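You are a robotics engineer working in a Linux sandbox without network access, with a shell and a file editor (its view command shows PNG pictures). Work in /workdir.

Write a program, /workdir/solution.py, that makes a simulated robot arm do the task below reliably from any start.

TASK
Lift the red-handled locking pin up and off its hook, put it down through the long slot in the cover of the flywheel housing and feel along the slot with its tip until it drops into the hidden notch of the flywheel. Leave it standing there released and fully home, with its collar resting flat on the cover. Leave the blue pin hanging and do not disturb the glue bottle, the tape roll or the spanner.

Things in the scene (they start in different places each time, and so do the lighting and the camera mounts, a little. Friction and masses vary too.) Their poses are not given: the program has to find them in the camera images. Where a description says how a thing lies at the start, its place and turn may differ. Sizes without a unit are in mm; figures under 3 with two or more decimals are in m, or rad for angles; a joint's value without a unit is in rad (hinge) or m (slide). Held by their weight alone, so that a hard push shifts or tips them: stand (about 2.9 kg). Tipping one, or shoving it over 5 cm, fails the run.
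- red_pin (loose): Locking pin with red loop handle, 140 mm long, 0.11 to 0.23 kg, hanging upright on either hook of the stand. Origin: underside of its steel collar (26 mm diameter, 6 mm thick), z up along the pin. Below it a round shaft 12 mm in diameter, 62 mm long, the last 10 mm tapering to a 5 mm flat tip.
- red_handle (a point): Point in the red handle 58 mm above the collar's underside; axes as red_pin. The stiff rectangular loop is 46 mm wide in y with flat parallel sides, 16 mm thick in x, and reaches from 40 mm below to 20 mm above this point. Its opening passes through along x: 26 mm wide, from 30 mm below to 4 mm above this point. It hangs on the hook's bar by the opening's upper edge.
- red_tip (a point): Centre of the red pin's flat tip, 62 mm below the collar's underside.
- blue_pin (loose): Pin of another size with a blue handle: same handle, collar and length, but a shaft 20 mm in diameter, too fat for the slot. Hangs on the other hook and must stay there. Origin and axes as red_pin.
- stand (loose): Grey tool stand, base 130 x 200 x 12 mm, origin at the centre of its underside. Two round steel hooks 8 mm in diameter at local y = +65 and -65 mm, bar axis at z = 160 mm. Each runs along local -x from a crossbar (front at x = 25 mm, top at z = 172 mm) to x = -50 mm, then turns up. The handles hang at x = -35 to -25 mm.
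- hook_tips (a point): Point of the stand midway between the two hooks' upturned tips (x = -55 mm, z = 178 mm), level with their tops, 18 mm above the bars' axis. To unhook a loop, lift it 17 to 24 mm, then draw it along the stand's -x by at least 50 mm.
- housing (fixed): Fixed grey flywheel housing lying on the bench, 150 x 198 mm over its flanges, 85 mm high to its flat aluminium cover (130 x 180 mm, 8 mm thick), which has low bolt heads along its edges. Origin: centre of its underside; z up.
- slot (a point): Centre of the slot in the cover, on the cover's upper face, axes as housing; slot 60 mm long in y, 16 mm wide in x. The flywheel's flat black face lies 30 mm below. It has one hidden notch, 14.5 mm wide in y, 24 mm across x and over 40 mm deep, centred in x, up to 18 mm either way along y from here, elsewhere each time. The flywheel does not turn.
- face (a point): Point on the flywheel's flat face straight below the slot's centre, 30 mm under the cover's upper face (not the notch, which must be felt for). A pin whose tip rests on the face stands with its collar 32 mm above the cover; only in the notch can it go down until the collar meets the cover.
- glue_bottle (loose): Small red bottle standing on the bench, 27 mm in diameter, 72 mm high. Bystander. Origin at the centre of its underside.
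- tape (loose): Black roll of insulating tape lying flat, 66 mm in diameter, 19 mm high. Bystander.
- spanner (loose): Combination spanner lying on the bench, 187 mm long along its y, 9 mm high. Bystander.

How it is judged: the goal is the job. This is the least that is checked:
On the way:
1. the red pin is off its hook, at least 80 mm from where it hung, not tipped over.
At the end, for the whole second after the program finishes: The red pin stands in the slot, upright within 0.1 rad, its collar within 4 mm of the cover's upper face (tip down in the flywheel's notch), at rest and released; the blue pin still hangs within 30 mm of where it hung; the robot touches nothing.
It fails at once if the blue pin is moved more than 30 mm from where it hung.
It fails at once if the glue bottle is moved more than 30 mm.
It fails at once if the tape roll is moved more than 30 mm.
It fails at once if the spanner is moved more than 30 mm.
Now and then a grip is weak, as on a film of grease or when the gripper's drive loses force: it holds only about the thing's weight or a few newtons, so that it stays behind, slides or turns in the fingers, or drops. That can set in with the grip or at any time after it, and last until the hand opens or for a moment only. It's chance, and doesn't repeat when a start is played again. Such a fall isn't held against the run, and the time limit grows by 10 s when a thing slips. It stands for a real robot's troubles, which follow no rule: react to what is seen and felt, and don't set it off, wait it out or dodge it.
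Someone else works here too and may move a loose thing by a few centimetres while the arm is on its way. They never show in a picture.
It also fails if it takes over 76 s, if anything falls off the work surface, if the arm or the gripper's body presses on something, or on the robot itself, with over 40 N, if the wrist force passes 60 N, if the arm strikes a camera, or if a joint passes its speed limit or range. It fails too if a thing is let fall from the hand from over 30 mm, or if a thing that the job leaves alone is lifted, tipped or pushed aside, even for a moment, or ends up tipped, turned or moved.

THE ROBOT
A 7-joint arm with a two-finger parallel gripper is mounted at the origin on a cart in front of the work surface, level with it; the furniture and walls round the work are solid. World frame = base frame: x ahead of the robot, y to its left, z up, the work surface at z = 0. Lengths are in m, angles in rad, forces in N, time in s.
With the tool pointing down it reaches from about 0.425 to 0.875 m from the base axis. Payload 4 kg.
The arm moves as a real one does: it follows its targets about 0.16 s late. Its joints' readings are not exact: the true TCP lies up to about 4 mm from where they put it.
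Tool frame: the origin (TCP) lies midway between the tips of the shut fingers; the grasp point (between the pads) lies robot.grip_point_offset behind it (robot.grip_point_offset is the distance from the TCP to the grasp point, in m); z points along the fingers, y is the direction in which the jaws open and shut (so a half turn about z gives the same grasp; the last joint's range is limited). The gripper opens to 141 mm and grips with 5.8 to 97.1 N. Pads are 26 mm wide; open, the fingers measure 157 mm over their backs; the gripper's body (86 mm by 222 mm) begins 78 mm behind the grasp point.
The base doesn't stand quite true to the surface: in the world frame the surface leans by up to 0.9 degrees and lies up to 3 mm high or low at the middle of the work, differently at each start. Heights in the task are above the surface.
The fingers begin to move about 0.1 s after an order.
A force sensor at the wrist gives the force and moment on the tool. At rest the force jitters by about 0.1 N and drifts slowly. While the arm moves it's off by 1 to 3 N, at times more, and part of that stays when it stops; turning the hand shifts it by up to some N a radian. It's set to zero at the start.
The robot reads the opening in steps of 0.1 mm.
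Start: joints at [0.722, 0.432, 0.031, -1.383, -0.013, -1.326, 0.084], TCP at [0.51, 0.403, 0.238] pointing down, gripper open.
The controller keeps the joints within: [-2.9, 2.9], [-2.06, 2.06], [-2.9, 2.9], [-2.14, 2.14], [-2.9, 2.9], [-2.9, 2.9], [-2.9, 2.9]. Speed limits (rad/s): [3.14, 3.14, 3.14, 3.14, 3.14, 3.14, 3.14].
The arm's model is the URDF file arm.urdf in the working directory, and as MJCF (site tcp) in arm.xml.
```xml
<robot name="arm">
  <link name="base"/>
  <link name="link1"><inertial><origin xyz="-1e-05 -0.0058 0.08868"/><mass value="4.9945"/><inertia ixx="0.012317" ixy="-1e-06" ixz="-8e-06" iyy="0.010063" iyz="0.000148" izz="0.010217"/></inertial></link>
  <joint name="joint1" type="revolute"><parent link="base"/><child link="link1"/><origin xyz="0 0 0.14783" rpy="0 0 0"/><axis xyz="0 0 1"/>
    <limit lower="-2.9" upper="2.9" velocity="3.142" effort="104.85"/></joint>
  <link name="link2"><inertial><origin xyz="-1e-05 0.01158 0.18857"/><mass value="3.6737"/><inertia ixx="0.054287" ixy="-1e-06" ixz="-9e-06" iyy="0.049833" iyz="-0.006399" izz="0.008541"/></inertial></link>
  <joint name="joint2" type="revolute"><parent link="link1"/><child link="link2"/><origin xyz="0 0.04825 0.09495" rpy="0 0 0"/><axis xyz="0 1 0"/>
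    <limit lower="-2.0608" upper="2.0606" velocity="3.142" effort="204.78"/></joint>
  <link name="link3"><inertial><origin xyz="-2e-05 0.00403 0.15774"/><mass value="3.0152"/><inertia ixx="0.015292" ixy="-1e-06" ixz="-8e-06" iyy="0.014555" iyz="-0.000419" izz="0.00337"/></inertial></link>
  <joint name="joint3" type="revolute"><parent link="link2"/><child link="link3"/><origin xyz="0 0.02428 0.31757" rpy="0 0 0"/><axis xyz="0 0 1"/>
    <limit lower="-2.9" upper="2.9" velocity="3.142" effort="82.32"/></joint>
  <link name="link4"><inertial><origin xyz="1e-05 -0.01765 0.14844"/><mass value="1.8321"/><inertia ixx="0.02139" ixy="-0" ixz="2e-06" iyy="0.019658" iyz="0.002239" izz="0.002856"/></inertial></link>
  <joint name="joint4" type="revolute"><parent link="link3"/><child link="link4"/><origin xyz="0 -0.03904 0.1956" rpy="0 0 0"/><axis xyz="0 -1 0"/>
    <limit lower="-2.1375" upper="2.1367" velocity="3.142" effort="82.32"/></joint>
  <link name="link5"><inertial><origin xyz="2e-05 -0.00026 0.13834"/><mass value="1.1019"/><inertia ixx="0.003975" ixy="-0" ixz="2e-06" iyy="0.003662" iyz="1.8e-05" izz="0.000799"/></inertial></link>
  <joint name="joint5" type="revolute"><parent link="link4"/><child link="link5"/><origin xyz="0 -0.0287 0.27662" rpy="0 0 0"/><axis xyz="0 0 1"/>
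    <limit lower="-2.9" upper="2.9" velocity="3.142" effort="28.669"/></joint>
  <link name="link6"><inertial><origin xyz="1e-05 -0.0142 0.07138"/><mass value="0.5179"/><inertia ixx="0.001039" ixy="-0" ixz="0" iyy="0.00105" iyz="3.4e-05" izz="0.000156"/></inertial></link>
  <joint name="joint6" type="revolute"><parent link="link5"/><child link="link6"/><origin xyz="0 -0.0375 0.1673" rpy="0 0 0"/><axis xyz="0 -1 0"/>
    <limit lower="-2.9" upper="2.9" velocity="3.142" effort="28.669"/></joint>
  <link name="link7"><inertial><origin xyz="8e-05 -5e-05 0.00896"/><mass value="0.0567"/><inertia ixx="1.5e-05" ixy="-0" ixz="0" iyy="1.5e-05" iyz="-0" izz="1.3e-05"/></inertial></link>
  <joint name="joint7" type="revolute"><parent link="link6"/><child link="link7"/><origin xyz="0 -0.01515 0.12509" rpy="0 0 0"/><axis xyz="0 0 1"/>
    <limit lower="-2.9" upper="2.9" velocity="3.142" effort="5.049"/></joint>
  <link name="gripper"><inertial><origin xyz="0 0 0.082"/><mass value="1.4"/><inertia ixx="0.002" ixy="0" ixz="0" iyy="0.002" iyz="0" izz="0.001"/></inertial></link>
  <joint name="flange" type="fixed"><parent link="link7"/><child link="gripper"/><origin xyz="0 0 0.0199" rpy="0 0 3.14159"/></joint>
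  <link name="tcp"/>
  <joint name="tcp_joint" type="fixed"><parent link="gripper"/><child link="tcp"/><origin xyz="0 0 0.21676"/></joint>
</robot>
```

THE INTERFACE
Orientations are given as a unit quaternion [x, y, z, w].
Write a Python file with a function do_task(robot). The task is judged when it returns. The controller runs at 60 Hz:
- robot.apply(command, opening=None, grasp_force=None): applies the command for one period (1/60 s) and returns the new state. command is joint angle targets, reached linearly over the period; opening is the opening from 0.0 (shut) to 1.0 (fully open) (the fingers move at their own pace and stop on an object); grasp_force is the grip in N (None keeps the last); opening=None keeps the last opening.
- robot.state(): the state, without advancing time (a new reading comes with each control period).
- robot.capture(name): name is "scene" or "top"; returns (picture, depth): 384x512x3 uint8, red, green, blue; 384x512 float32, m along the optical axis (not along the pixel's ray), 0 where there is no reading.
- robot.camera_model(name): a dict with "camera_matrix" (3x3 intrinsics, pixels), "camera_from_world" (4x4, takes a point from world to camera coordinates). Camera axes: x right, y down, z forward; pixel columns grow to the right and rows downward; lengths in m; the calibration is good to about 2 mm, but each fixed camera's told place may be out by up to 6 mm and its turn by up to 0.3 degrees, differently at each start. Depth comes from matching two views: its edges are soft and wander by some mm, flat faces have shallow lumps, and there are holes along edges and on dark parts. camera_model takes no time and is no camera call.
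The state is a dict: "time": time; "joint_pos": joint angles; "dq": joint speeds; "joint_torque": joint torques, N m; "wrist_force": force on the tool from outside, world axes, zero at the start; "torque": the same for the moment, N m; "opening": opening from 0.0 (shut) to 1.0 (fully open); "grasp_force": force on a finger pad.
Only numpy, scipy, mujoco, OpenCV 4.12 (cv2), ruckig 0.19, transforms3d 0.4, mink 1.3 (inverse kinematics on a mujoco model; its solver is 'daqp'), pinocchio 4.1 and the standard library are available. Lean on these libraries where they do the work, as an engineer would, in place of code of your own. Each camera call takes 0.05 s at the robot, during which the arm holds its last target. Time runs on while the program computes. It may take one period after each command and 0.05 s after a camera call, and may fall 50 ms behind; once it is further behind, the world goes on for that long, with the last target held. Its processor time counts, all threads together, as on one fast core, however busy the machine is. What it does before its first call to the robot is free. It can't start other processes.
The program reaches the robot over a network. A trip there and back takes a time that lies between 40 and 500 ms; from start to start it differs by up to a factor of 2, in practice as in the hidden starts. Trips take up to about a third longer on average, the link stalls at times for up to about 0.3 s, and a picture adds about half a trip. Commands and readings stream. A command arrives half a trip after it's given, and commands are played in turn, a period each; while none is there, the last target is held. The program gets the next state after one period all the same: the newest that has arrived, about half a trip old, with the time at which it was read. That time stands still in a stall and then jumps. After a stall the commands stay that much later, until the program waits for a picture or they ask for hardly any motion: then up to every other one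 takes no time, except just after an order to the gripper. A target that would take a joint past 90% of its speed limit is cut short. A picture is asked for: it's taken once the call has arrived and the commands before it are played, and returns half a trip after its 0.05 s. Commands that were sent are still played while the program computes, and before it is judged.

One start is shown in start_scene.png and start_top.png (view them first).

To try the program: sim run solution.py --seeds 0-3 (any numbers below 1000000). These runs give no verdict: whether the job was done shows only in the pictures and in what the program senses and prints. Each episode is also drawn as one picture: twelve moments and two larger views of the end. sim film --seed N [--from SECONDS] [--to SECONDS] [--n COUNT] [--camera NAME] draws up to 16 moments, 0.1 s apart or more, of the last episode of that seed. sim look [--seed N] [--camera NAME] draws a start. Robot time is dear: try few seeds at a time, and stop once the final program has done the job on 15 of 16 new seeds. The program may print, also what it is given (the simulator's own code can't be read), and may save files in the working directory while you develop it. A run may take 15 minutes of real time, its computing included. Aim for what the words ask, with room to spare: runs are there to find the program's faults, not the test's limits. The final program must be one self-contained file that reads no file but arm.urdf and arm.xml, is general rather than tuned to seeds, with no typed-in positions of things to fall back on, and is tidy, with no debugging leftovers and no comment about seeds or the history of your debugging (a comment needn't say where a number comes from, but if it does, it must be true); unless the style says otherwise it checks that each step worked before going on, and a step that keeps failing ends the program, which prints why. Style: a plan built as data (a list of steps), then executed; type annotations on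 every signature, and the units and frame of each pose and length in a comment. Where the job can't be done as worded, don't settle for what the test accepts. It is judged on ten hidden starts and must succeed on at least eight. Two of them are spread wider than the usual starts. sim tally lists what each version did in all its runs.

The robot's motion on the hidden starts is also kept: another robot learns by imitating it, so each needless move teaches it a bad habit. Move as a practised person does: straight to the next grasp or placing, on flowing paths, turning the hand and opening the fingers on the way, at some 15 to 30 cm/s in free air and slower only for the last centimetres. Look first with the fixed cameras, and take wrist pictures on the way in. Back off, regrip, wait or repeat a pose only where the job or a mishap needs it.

```bash
cd /workdir; ls -la; cat arm.xml; sim --help; sim run --help; sim film --help; sim look --help; nproc; python -V
```

View /workdir/start_scene.png

View /workdir/start_top.png

```text
total 608
drwxr-xr-x  3 agent agent   4096 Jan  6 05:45 .
drwxr-xr-x 23 root  root    4096 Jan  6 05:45 ..
-rw-r--r--  1 agent agent   3473 Jan  1  1970 arm.urdf
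-rw-r--r--  1 agent agent   2415 Jan  1  1970 arm.xml
drwxr-xr-x  2 agent agent   4096 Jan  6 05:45 pics
-rw-r--r--  1 agent agent 304225 Jan  1  1970 start_scene.png
-rw-r--r--  1 agent agent 291294 Jan  1  1970 start_top.png
<mujoco model="arm">
  <compiler angle="radian" eulerseq="XYZ"/>
  <worldbody>
    <body name="link1" pos="0 0 0.14783" euler="0 0 0">
      <joint name="joint1" axis="0 0 1" range="-2.9 2.9" armature="0.595"/>
      <inertial pos="-1e-05 -0.0058 0.08868" mass="4.9945" fullinertia="0.012317 0.010063 0.010217 -1e-06 -8e-06 0.000148"/>
      <body name="link2" pos="0 0.04825 0.09495" euler="0 0 0">
        <joint name="joint2" axis="0 1 0" range="-2.0608 2.0606" armature="1.11"/>
        <inertial pos="-1e-05 0.01158 0.18857" mass="3.6737" fullinertia="0.054287 0.049833 0.008541 -1e-06 -9e-06 -0.006399"/>
        <body name="link3" pos="0 0.02428 0.31757" euler="0 0 0">
          <joint name="joint3" axis="0 0 1" range="-2.9 2.9" armature="0.304"/>
          <inertial pos="-2e-05 0.00403 0.15774" mass="3.0152" fullinertia="0.015292 0.014555 0.00337 -1e-06 -8e-06 -0.000419"/>
          <body name="link4" pos="0 -0.03904 0.1956" euler="0 0 0">
            <joint name="joint4" axis="0 -1 0" range="-2.1375 2.1367" armature="0.303"/>
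            <inertial pos="1e-05 -0.01765 0.14844" mass="1.8321" fullinertia="0.02139 0.019658 0.002856 -0 2e-06 0.002239"/>
            <body name="link5" pos="0 -0.0287 0.27662" euler="0 0 0">
              <joint name="joint5" axis="0 0 1" range="-2.9 2.9" armature="0.0449"/>
              <inertial pos="2e-05 -0.00026 0.13834" mass="1.1019" fullinertia="0.003975 0.003662 0.000799 -0 2e-06 1.8e-05"/>
              <body name="link6" pos="0 -0.0375 0.1673" euler="0 0 0">
                <joint name="joint6" axis="0 -1 0" range="-2.9 2.9" armature="0.0439"/>
                <inertial pos="1e-05 -0.0142 0.07138" mass="0.5179" fullinertia="0.001039 0.00105 0.000156 -0 0 3.4e-05"/>
                <body name="link7" pos="0 -0.01515 0.12509" euler="0 0 0">
                  <joint name="joint7" axis="0 0 1" range="-2.9 2.9" armature="0.00638"/>
                  <inertial pos="8e-05 -5e-05 0.00896" mass="0.0567" fullinertia="1.5e-05 1.5e-05 1.3e-05 -0 0 -0"/>
                  <body name="gripper" pos="0 0 0.0199" euler="0 0 3.14159">
                    <inertial pos="0 0 0.082" mass="1.4" diaginertia="0.002 0.002 0.001"/>
                    <site name="tcp" pos="0 0 0.21676"/>
                  </body>
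                </body>
              </body>
            </body>
          </body>
        </body>
      </body>
    </body>
  </worldbody>
</mujoco>usage: sim [-h] {run,look,film,tally} ...

positional arguments:
  {run,look,film,tally}

options:
  -h, --help            show this help message and exit
usage: sim run [-h] [--seeds SEEDS] [--film] program

positional arguments:
  program

options:
  -h, --help     show this help message and exit
  --seeds SEEDS
  --film
usage: sim film [-h] [--seed SEED] [--from START] [--to STOP] [--n N]
                [--camera CAMERA]

options:
  -h, --help       show this help message and exit
  --seed SEED
  --from START
  --to STOP
  --n N
  --camera CAMERA
usage: sim look [-h] [--seed SEED] [--camera CAMERA]

options:
  -h, --help       show this help message and exit
  --seed SEED
  --camera CAMERA
4
Python 3.13.15
```

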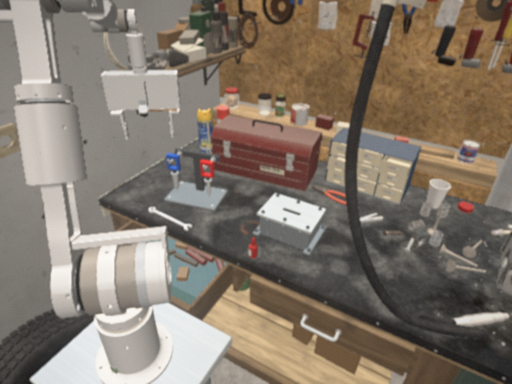

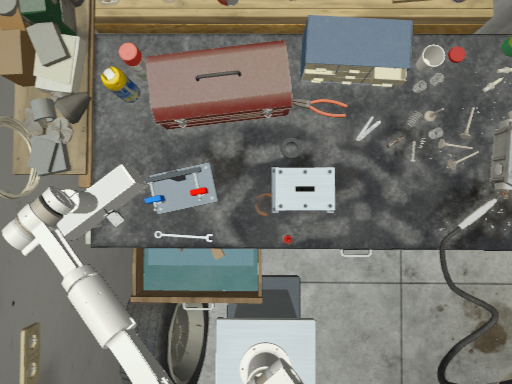

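```bash
cd /workdir; mkdir -p data; cat > grab.py <<'E'
import numpy as np, pickle, time, os
def do_task(robot):
    out={}
    print(robot.state(), robot.grip_point_offset, [a for a in dir(robot) if not a.startswith('_')])
    for n in ("top","scene"):
        out[n]=[robot.capture(n) for _ in range(2)]
        out[n+"_m"]=robot.camera_model(n)
        print(robot.state()['time'], out[n+"_m"])
    out['state']=robot.state()
    pickle.dump(out,open("data/g_%d.pkl"%time.time_ns(),"wb"))
E
sim run grab.py --seeds 0-3; ls data pics; sim tally
```

```text
seed 0: ran (1.96 s)
  peaks (forces smoothed over 0.04 s; joint_speed as a share of its limit): {'wrist_N': 0.34, 'joint_speed': 0.0}
  printed:
    {'time': 0.0, 'joint_pos': array([ 0.72500539,  0.43252495,  0.03414952, -1.3882697 , -0.01327106,
           -1.32357537,  0.0858738 ]), 'dq': array([ 0.00569987, -0.00132862, -0.00198534,  0.00022493,  0.00098087,
            0.00284921,  0.00073128]), 'joint_torque': array([-2.14468772e-01, -4.43279884e+01, -2.18748896e+00,  1.48093623e+01,
           -1.60327860e+00, -1.00144214e-01,  1.50646430e-02]), 'wrist_force': array([0., 0., 0.]), 'torque': array([-0.0043184 , -0.0027933 , -0.00649555]), 'grasp_force': 0.0, 'opening': 1.0002988898377456} 0.0115 ['Unreachable', 'apply', 'camera_model', 'capture', 'grip_point_offset', 'state']
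    0.2667 {'camera_matrix': array([[442.65887069,   0.        , 255.13230603],
           [  0.        , 442.65887069, 189.54961699],
           [  0.        ,   0.        ,   1.        ]]), 'camera_from_world': array([[ 0.00268588, -0.99997328, -0.00679832,  0.03073788],
           [-0.99818554, -0.00227201, -0.06017023,  0.59341214],
           [ 0.06015317,  0.0069476 , -0.99816498,  1.40743718],
           [ 0.        ,  0.        ,  0.        ,  1.        ]])}
    0.6167 {'camera_matrix': array([[350.69307234,   0.        , 255.6052903 ],
           [  0.        , 350.69307234, 187.88691217],
           [  0.        ,   0.        ,   1.        ]]), 'camera_from_world': array([[ 0.4568802 , -0.88880593, -0.03583998, -0.25226535],
           [-0.48681805, -0.21611522, -0.8463465 ,  0.37907233],
           [ 0.74449222,  0.40412651, -0.53142553,  0.77555531],
           [ 0.        ,  0.        ,  0.        ,  1.        ]])}
seed 1: ran (2.04 s)
  peaks (forces smoothed over 0.04 s; joint_speed as a share of its limit): {'wrist_N': 0.6, 'joint_speed': 0.0}
  printed:
    {'time': 0.0, 'joint_pos': array([ 0.7253981 ,  0.43251772,  0.03424517, -1.38340848, -0.00981608,
           -1.32599392,  0.08583493]), 'dq': array([-0.01123878, -0.00041222, -0.00382541,  0.00256046, -0.00138902,
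            0.00104618,  0.00366468]), 'joint_torque': array([-4.35445261e-01, -4.37342104e+01, -1.88741140e+00,  1.88688180e+01,
           -1.19833419e+00, -1.08319379e-01,  7.07387519e-03]), 'wrist_force': array([0., 0., 0.]), 'torque': array([ 0.00640988, -0.01466551,  0.00433894]), 'grasp_force': 0.0, 'opening': 1.0002988898377456} 0.0115 ['Unreachable', 'apply', 'camera_model', 'capture', 'grip_point_offset', 'state']
    0.3167 {'camera_matrix': array([[442.65887069,   0.        , 255.13230603],
           [  0.        , 442.65887069, 189.54961699],
           [  0.        ,   0.        ,   1.        ]]), 'camera_from_world': array([[-0.01922793, -0.999791  ,  0.00694549,  0.02494785],
           [-0.99954073,  0.01905945, -0.02356001,  0.55787466],
           [ 0.02342271, -0.00739531, -0.9996983 ,  1.42156386],
           [ 0.        ,  0.        ,  0.        ,  1.        ]])}
    0.6917 {'camera_matrix': array([[350.69307234,   0.        , 255.6052903 ],
           [  0.        , 350.69307234, 187.88691217],
           [  0.        ,   0.        ,   1.        ]]), 'camera_from_world': array([[ 0.46996338, -0.88263624, -0.00936433, -0.25453853],
           [-0.47963583, -0.24644936, -0.84214736,  0.39442556],
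           [ 0.74100195,  0.40026989, -0.53916614,  0.75751246],
           [ 0.        ,  0.        ,  0.        ,  1.        ]])}
seed 2: ran (1.98 s)
  peaks (forces smoothed over 0.04 s; joint_speed as a share of its limit): {'wrist_N': 0.25, 'joint_speed': 0.0}
  printed:
    {'time': 0.0, 'joint_pos': array([ 0.72499655,  0.4325304 ,  0.03415376, -1.38830812, -0.01327221,
           -1.32352124,  0.08579808]), 'dq': array([ 0.00642833,  0.00025237,  0.00176025, -0.00204588,  0.00128933,
            0.00118079,  0.00047261]), 'joint_torque': array([-4.42506326e-01, -4.44111037e+01, -2.20971800e+00,  1.48189987e+01,
           -1.60106375e+00, -1.21290204e-01,  6.50979717e-03]), 'wrist_force': array([0., 0., 0.]), 'torque': array([ 0.00161431,  0.00842194, -0.0045869 ]), 'grasp_force': 0.0, 'opening': 1.0002988898377456} 0.0115 ['Unreachable', 'apply', 'camera_model', 'capture', 'grip_point_offset', 'state']
    0.3583 {'camera_matrix': array([[442.65887069,   0.        , 255.13230603],
           [  0.        , 442.65887069, 189.54961699],
           [  0.        ,   0.        ,   1.        ]]), 'camera_from_world': array([[-0.02939842, -0.99945456, -0.01504382,  0.03727868],
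           [-0.99772711,  0.0302539 , -0.06021056,  0.57626203],
           [ 0.06063286,  0.01323953, -0.99807233,  1.42895913],
           [ 0.        ,  0.        ,  0.        ,  1.        ]])}
    0.65 {'camera_matrix': array([[350.69307234,   0.        , 255.6052903 ],
           [  0.        , 350.69307234, 187.88691217],
           [  0.        ,   0.        ,   1.        ]]), 'camera_from_world': array([[ 0.470601  , -0.88232326, -0.00635349, -0.26526296],
           [-0.47114875, -0.24519339, -0.84728924,  0.36877436],
           [ 0.74602517,  0.4017286 , -0.53109375,  0.78142392],
           [ 0.        ,  0.        ,  0.        ,  1.        ]])}
seed 3: ran (1.83 s)
  peaks (forces smoothed over 0.04 s; joint_speed as a share of its limit): {'wrist_N': 0.29, 'joint_speed': 0.0}
  printed:
    {'time': 0.0, 'joint_pos': array([ 0.71872908,  0.4325248 ,  0.03424468, -1.38825181, -0.00993362,
           -1.32349182,  0.08513854]), 'dq': array([-0.00148745,  0.00089927, -0.00269742, -0.00166682, -0.00358497,
           -0.00153326, -0.00047206]), 'joint_torque': array([ 2.75718558e-01, -4.46236974e+01, -1.90363374e+00,  1.47228669e+01,
           -1.14047173e+00, -1.44423775e-01,  1.78304753e-02]), 'wrist_force': array([0., 0., 0.]), 'torque': array([-0.00426605, -0.00593058, -0.00906889]), 'grasp_force': 0.0, 'opening': 1.0002988898377456} 0.0115 ['Unreachable', 'apply', 'camera_model', 'capture', 'grip_point_offset', 'state']
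    0.2417 {'camera_matrix': array([[442.65887069,   0.        , 255.13230603],
           [  0.        , 442.65887069, 189.54961699],
           [  0.        ,   0.        ,   1.        ]]), 'camera_from_world': array([[-0.01244059, -0.99989429, -0.00752649,  0.02640532],
           [-0.99820482,  0.01285988, -0.05849574,  0.57088262],
           [ 0.05858634,  0.00678526, -0.99825929,  1.42261078],
           [ 0.        ,  0.        ,  0.        ,  1.        ]])}
    0.5 {'camera_matrix': array([[350.69307234,   0.        , 255.6052903 ],
           [  0.        , 350.69307234, 187.88691217],
           [  0.        ,   0.        ,   1.        ]]), 'camera_from_world': array([[ 0.49785319, -0.86684661,  0.02681706, -0.26071012],
           [-0.43853287, -0.27829751, -0.85454047,  0.36861401],
           [ 0.74821864,  0.41367554, -0.51869203,  0.76875426],
           [ 0.        ,  0.        ,  0.        ,  1.        ]])}
4 run
data:
g_1799214845328943500.pkl
g_1799214845426459513.pkl
g_1799214845720928584.pkl
g_1799214846133225183.pkl

pics:
version 1, grab.py: 4 runs, on seeds 0-3; peak wrist force 1 N, highest fall 0 mm, largest shift of a thing to be left alone 0 mm
The program as it stands hasn't run.
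```

```bash
cd /workdir; cat > v.py <<'E'
import pickle,glob,cv2,numpy as np
rows=[]
for f in sorted(glob.glob('data/g_*'))[:4]:
    d=pickle.load(open(f,'rb'))
    for n,(x0,x1,y0,y1) in (('top',(120,360,130,260)),('scene',(130,370,135,265))):
        im,z=d[n][0]; m=d[n+'_m'];K=m['camera_matrix'];T=np.linalg.inv(m['camera_from_world'])
        v,u=np.mgrid[:384,:512]
        P=np.stack([(u-K[0,2])/K[0,0]*z,(v-K[1,2])/K[1,1]*z,z],-1)@T[:3,:3].T+T[:3,3]
        h=cv2.applyColorMap(np.clip((P[...,2]+.02)/.22*255,0,255).astype('u1'),cv2.COLORMAP_TURBO);h[z==0]=0
        r=np.hstack([im[y0:y1,x0:x1,::-1],h[y0:y1,x0:x1]])
        rows.append(cv2.resize(r,None,fx=4,fy=4,interpolation=cv2.INTER_NEAREST))
        z2=d[n][1][1];ok=(z>0)&(z2>0)
        print(n,T[:3,3],np.median(abs(z-z2)[ok]),np.std(im.astype(float)-d[n][1][0]))
cv2.imwrite('pics/a.png',np.vstack(rows[0::2][:3]));cv2.imwrite('pics/b.png',np.vstack(rows[1::2][:3]))
E
python v.py; ls pics . ; python -c "import matplotlib"
```

View /workdir/pics/a.png

View /workdir/pics/b.png

```text
top [0.48684072 0.00940826 1.45372736] 0.0037505627 1.2461671757718273
scene [-0.28375155 -0.44142615  0.72073378] 0.0026010275 1.9976312089046284
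top [4.89406311e-01 9.05428271e-04 1.46146245e+00] 0.0037522316 1.2788303108189383
scene [-0.28438132 -0.45754699  0.72578256] 0.0026204586 2.0272772202282683
top [0.52480126 0.02482276 1.43410523] 0.0037142634 1.6966093464648206
scene [-0.25251379 -0.43066843  0.73820593] 0.0025453568 1.9276525746762159
top [0.50759105 0.02230699 1.44076921] 0.0036999583 1.4089050770457872
scene [-0.2776006  -0.4557141   0.72393525] 0.002637744 1.9993901701020609
.:
arm.urdf
arm.xml
data
grab.py
pics
start_scene.png
start_top.png
v.py

pics:
a.png
b.png
Traceback (most recent call last):
  File "<string>", line 1, in <module>
    import matplotlib
ModuleNotFoundError: No module named 'matplotlib'
```

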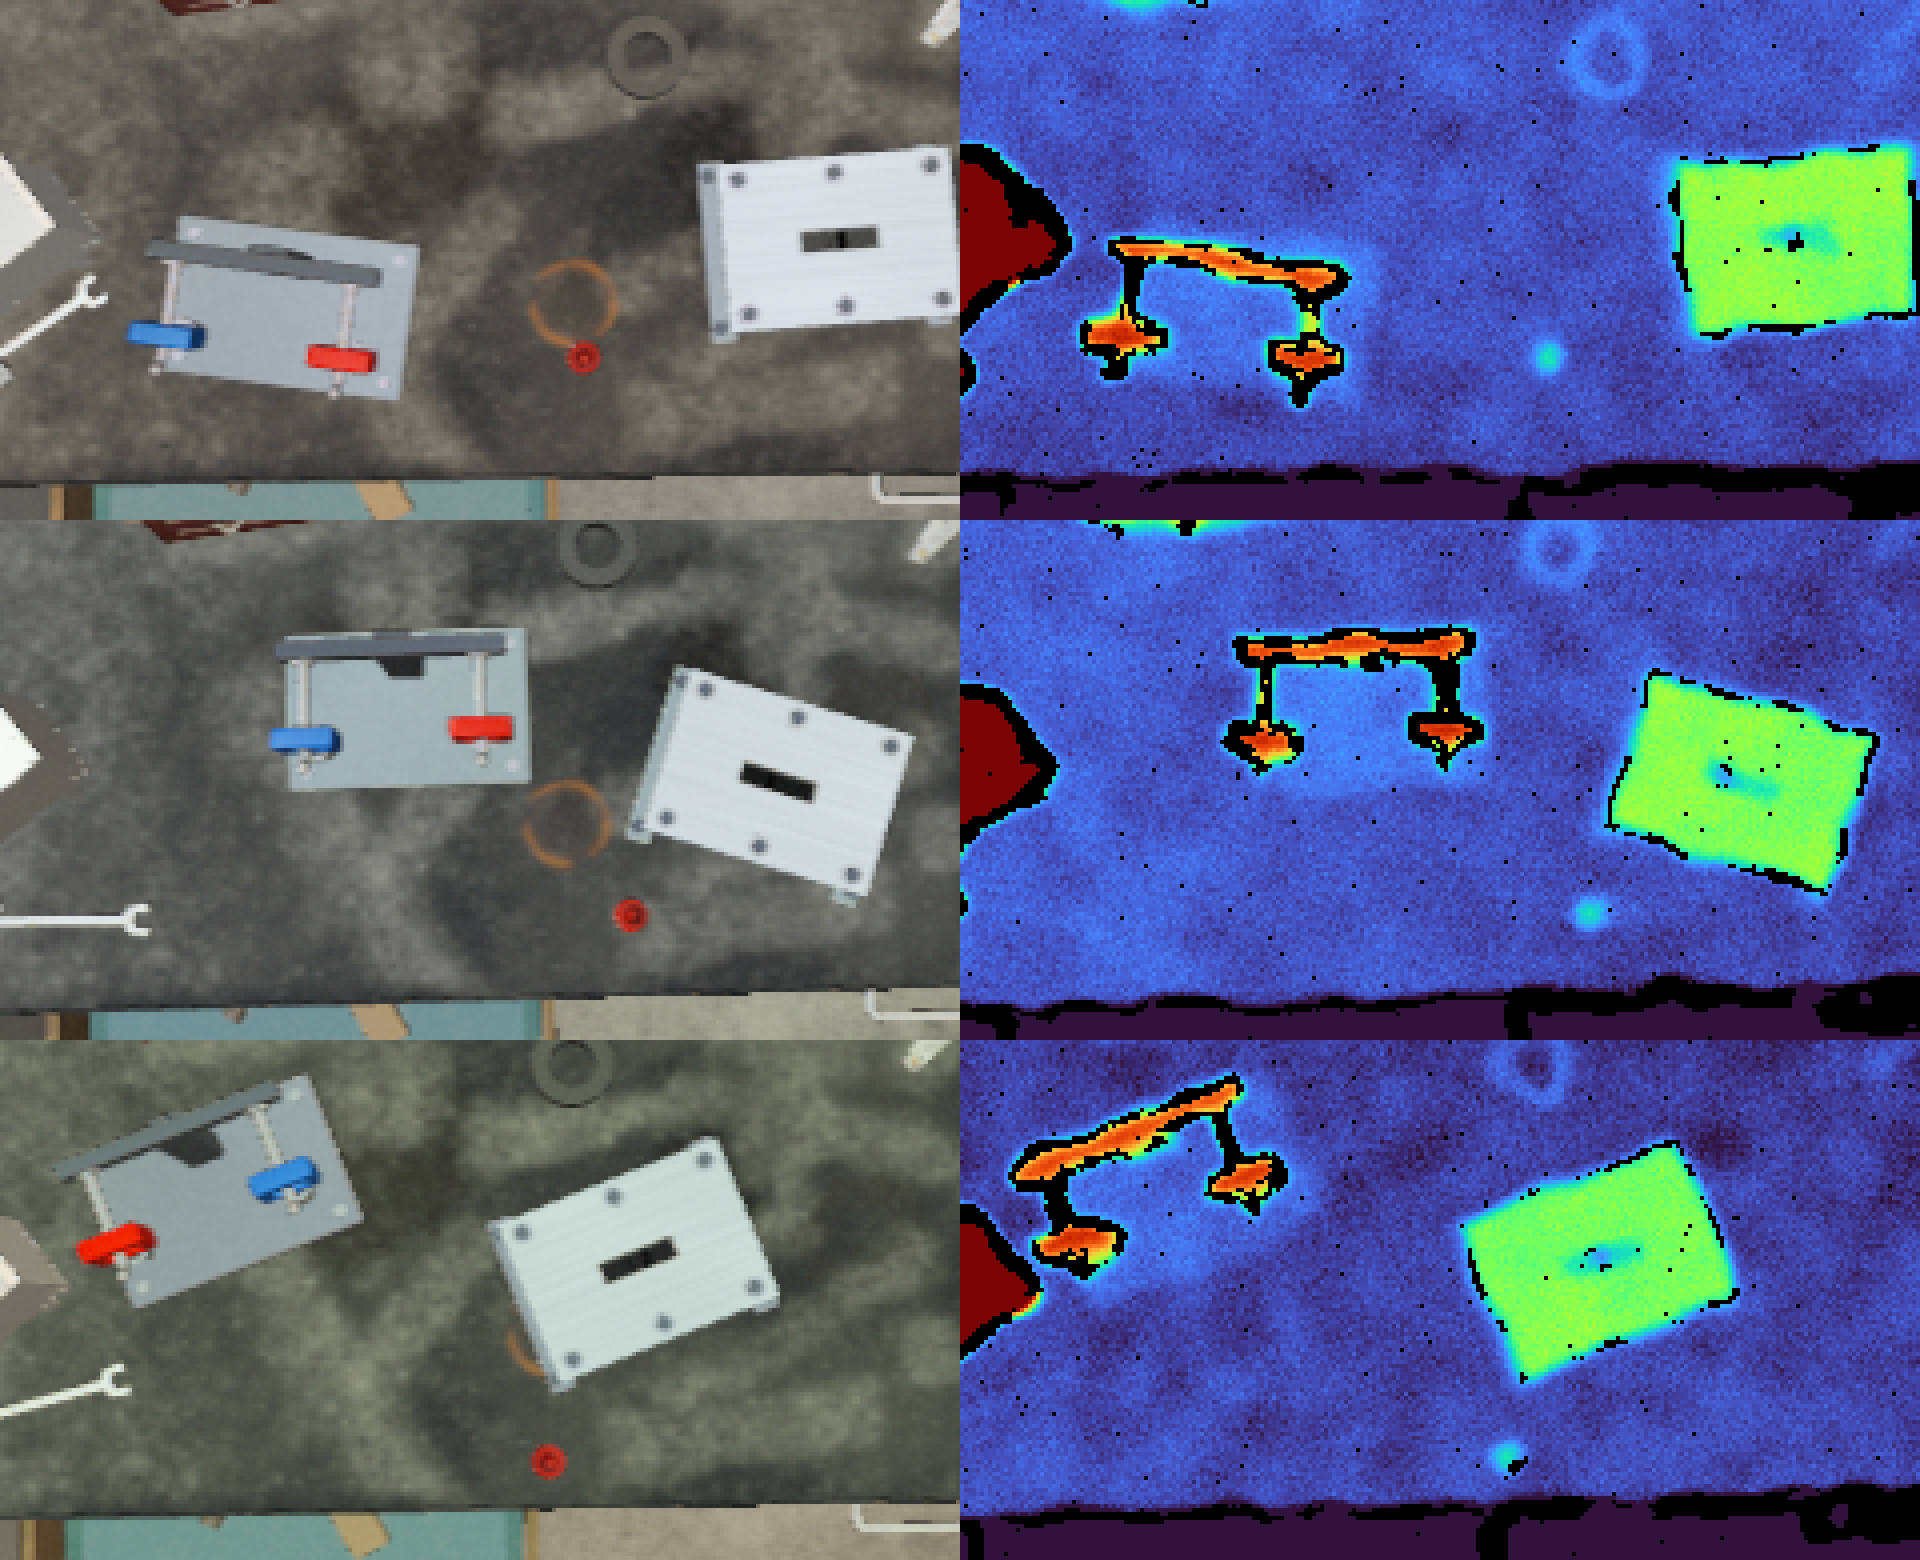

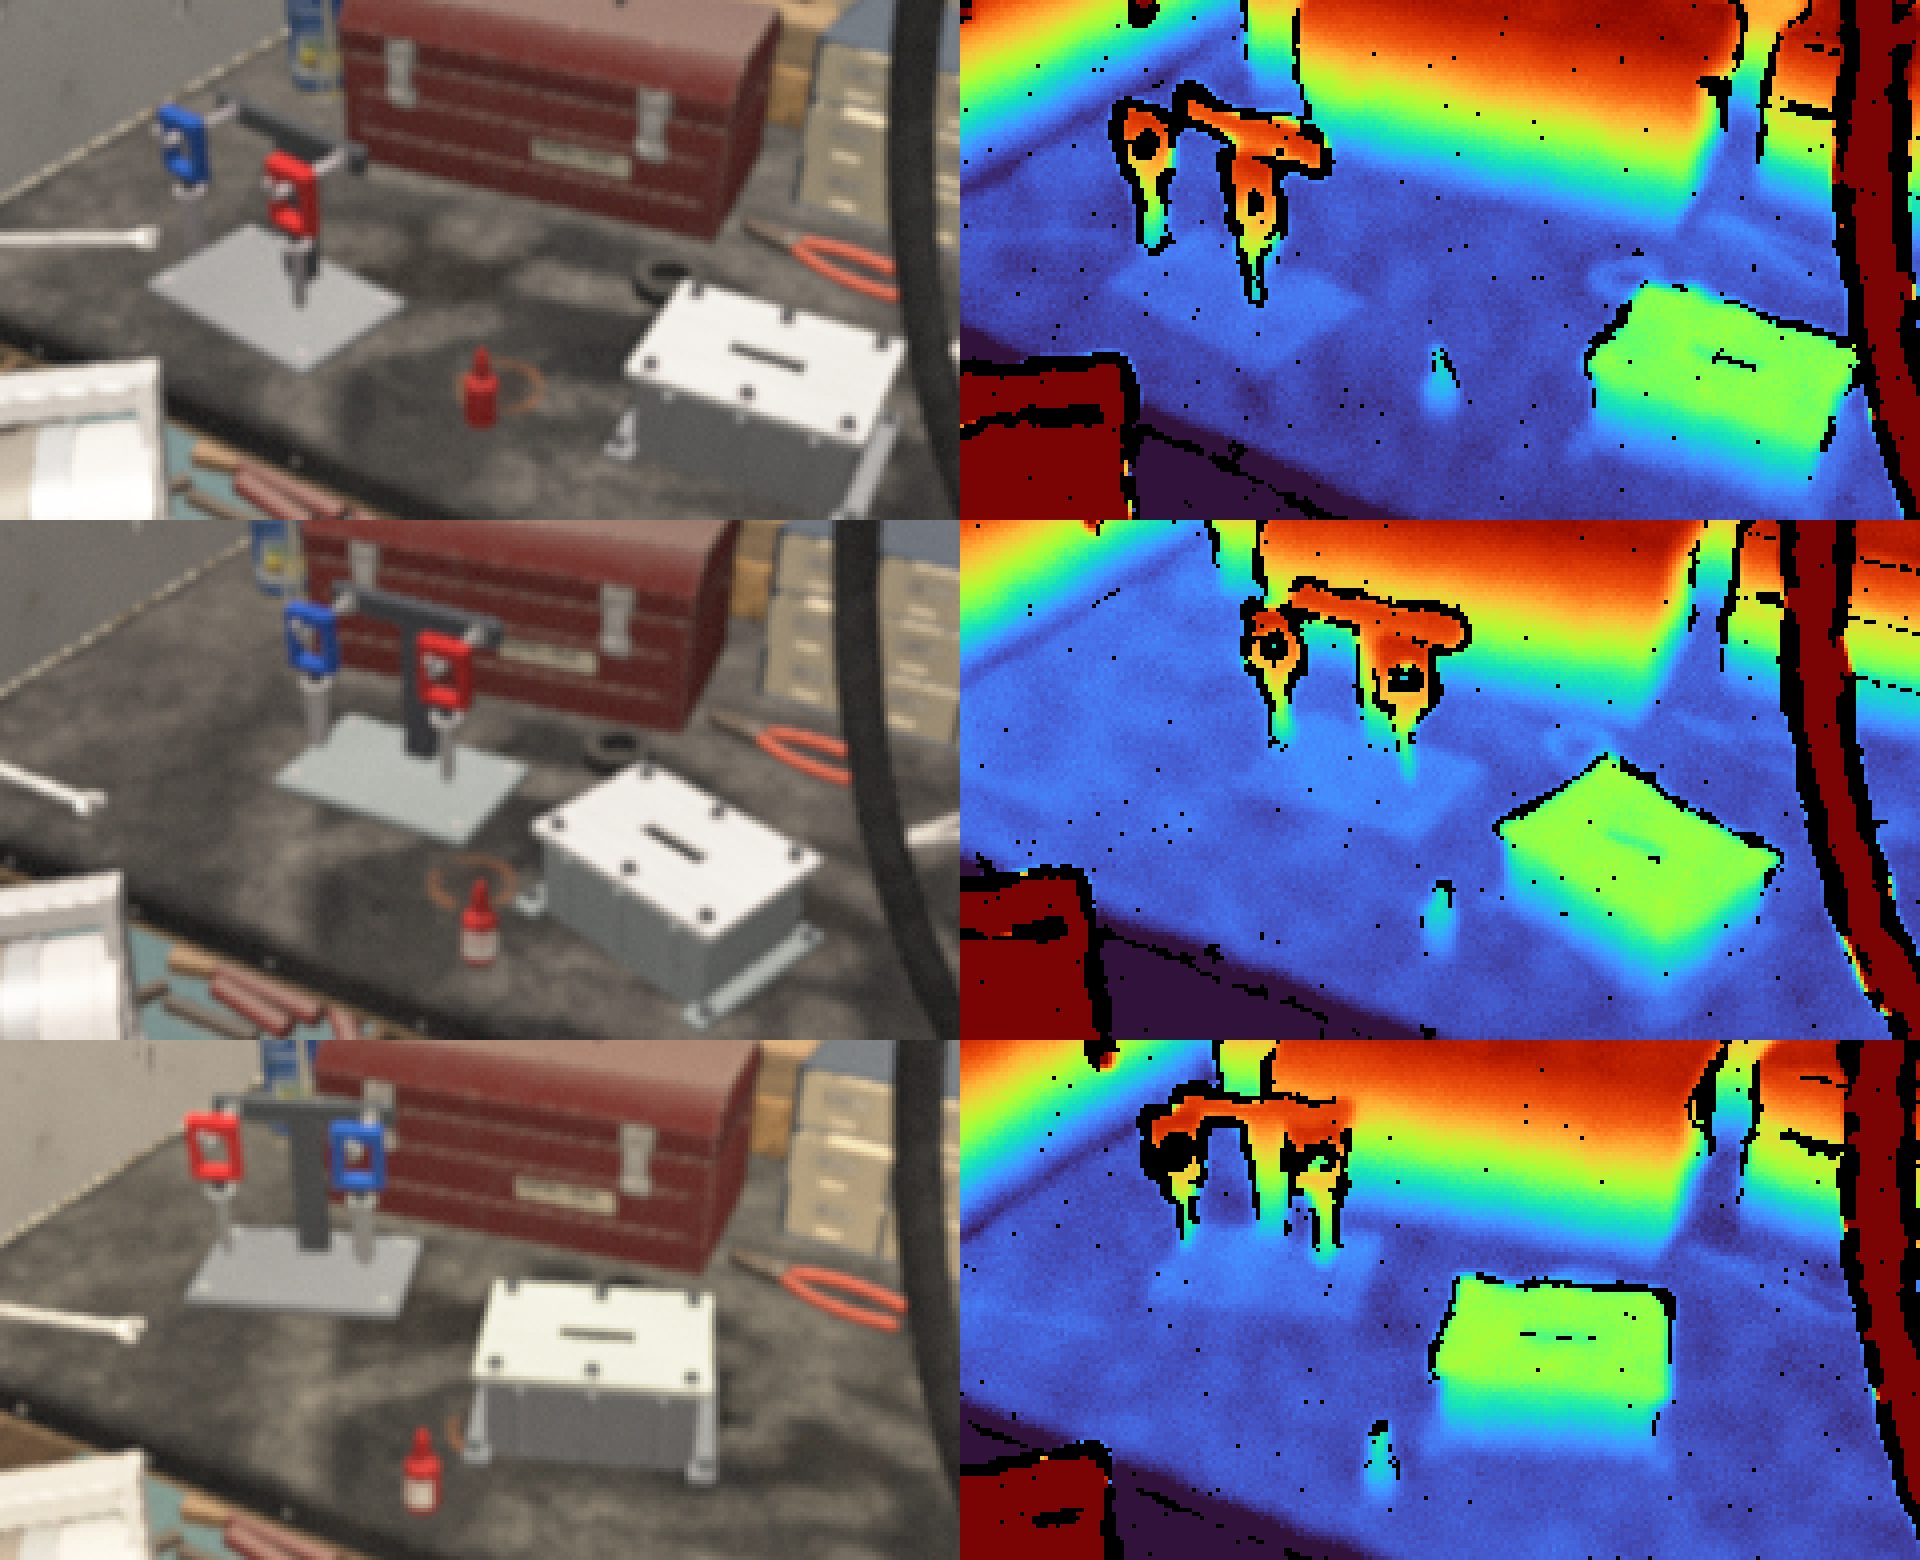

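```bash
cd /workdir; cat > v2.py <<'E'
import pickle,glob,cv2,numpy as np
rows=[]
for f in sorted(glob.glob('data/g_*'))[:2]:
    d=pickle.load(open(f,'rb'))
    a=d['top'][0][0][140:270,20:160,::-1]; b=d['scene'][0][0][25:155,70:210,::-1]
    rows.append(cv2.resize(np.hstack([a,b]),None,fx=6,fy=6,interpolation=cv2.INTER_CUBIC))
cv2.imwrite('pics/a.png',np.vstack(rows))
E
python v2.py; sim look --seed 5 --camera x;  sim look --seed 5; ls . pics
```

View /workdir/pics/a.png

```text
picture: /workdir/pics/look_2.png
.:
arm.urdf
arm.xml
data
grab.py
pics
start_scene.png
start_top.png
v.py
v2.py

pics:
a.png
b.png
look_2.png
refused: cameras: scene, top
```

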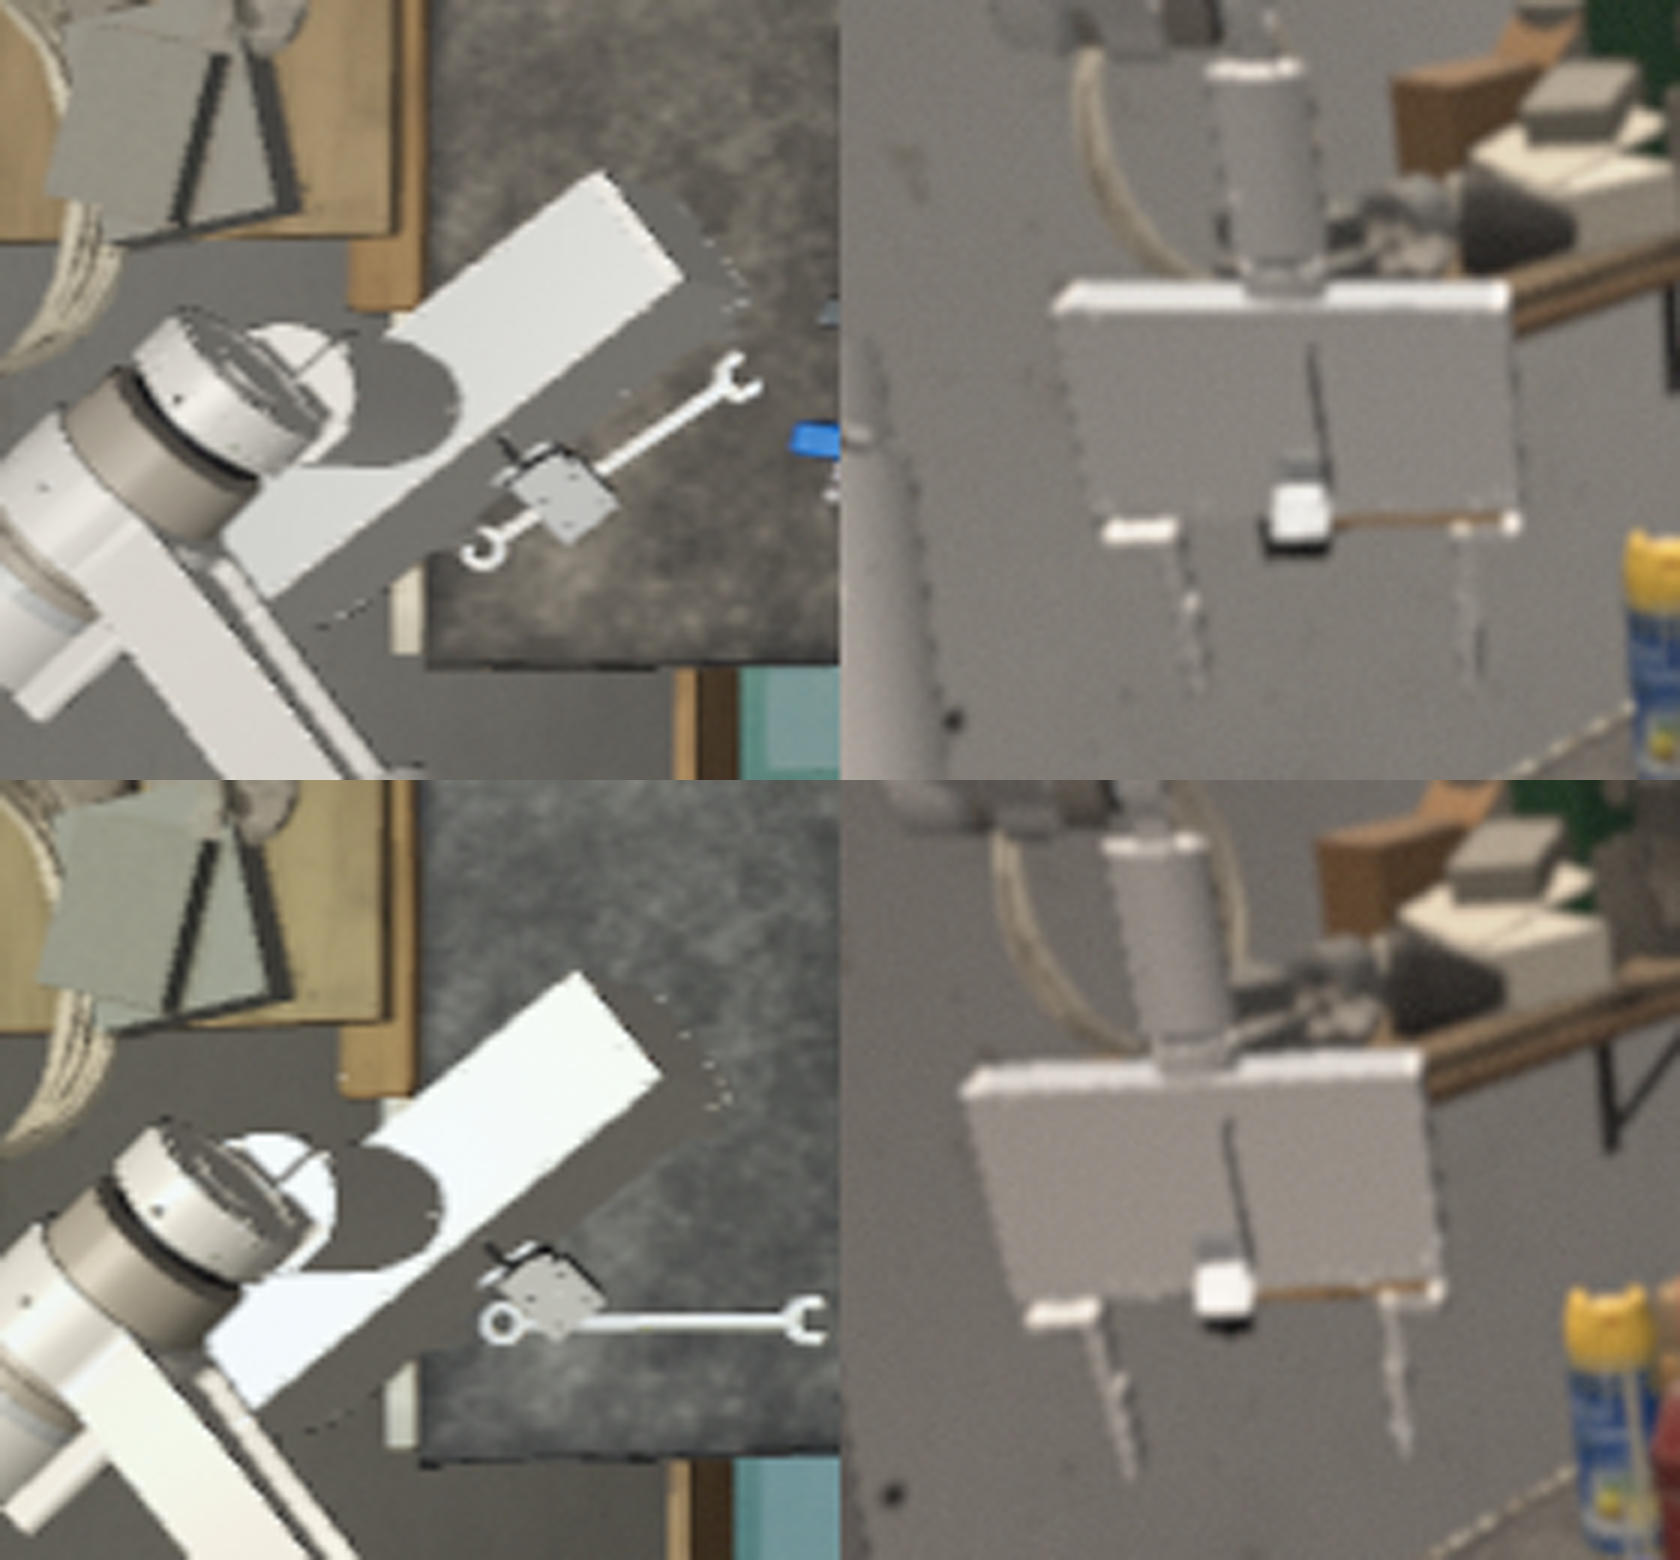

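```bash
cd /workdir; sed -i 's/range(2)/range(1)/; /print(/d' grab.py; sim run grab.py --seeds 4-15 | grep -c ran; cat > v3.py <<'E'
import pickle,glob,cv2,numpy as np
ims=[pickle.load(open(f,'rb'))['top'][0][0][100:270,40:400,::-1] for f in sorted(glob.glob('data/g_*'))]
cv2.imwrite('pics/a.png',np.vstack([np.hstack(ims[i:i+4]) for i in range(0,16,4)]))
ims=[pickle.load(open(f,'rb'))['scene'][0][0][50:290,60:420,::-1] for f in sorted(glob.glob('data/g_*'))]
cv2.imwrite('pics/b.png',np.vstack([np.hstack(ims[i:i+4]) for i in range(0,16,4)]))
E
python v3.py
```

View /workdir/pics/a.png

View /workdir/pics/b.png

```text
12
```

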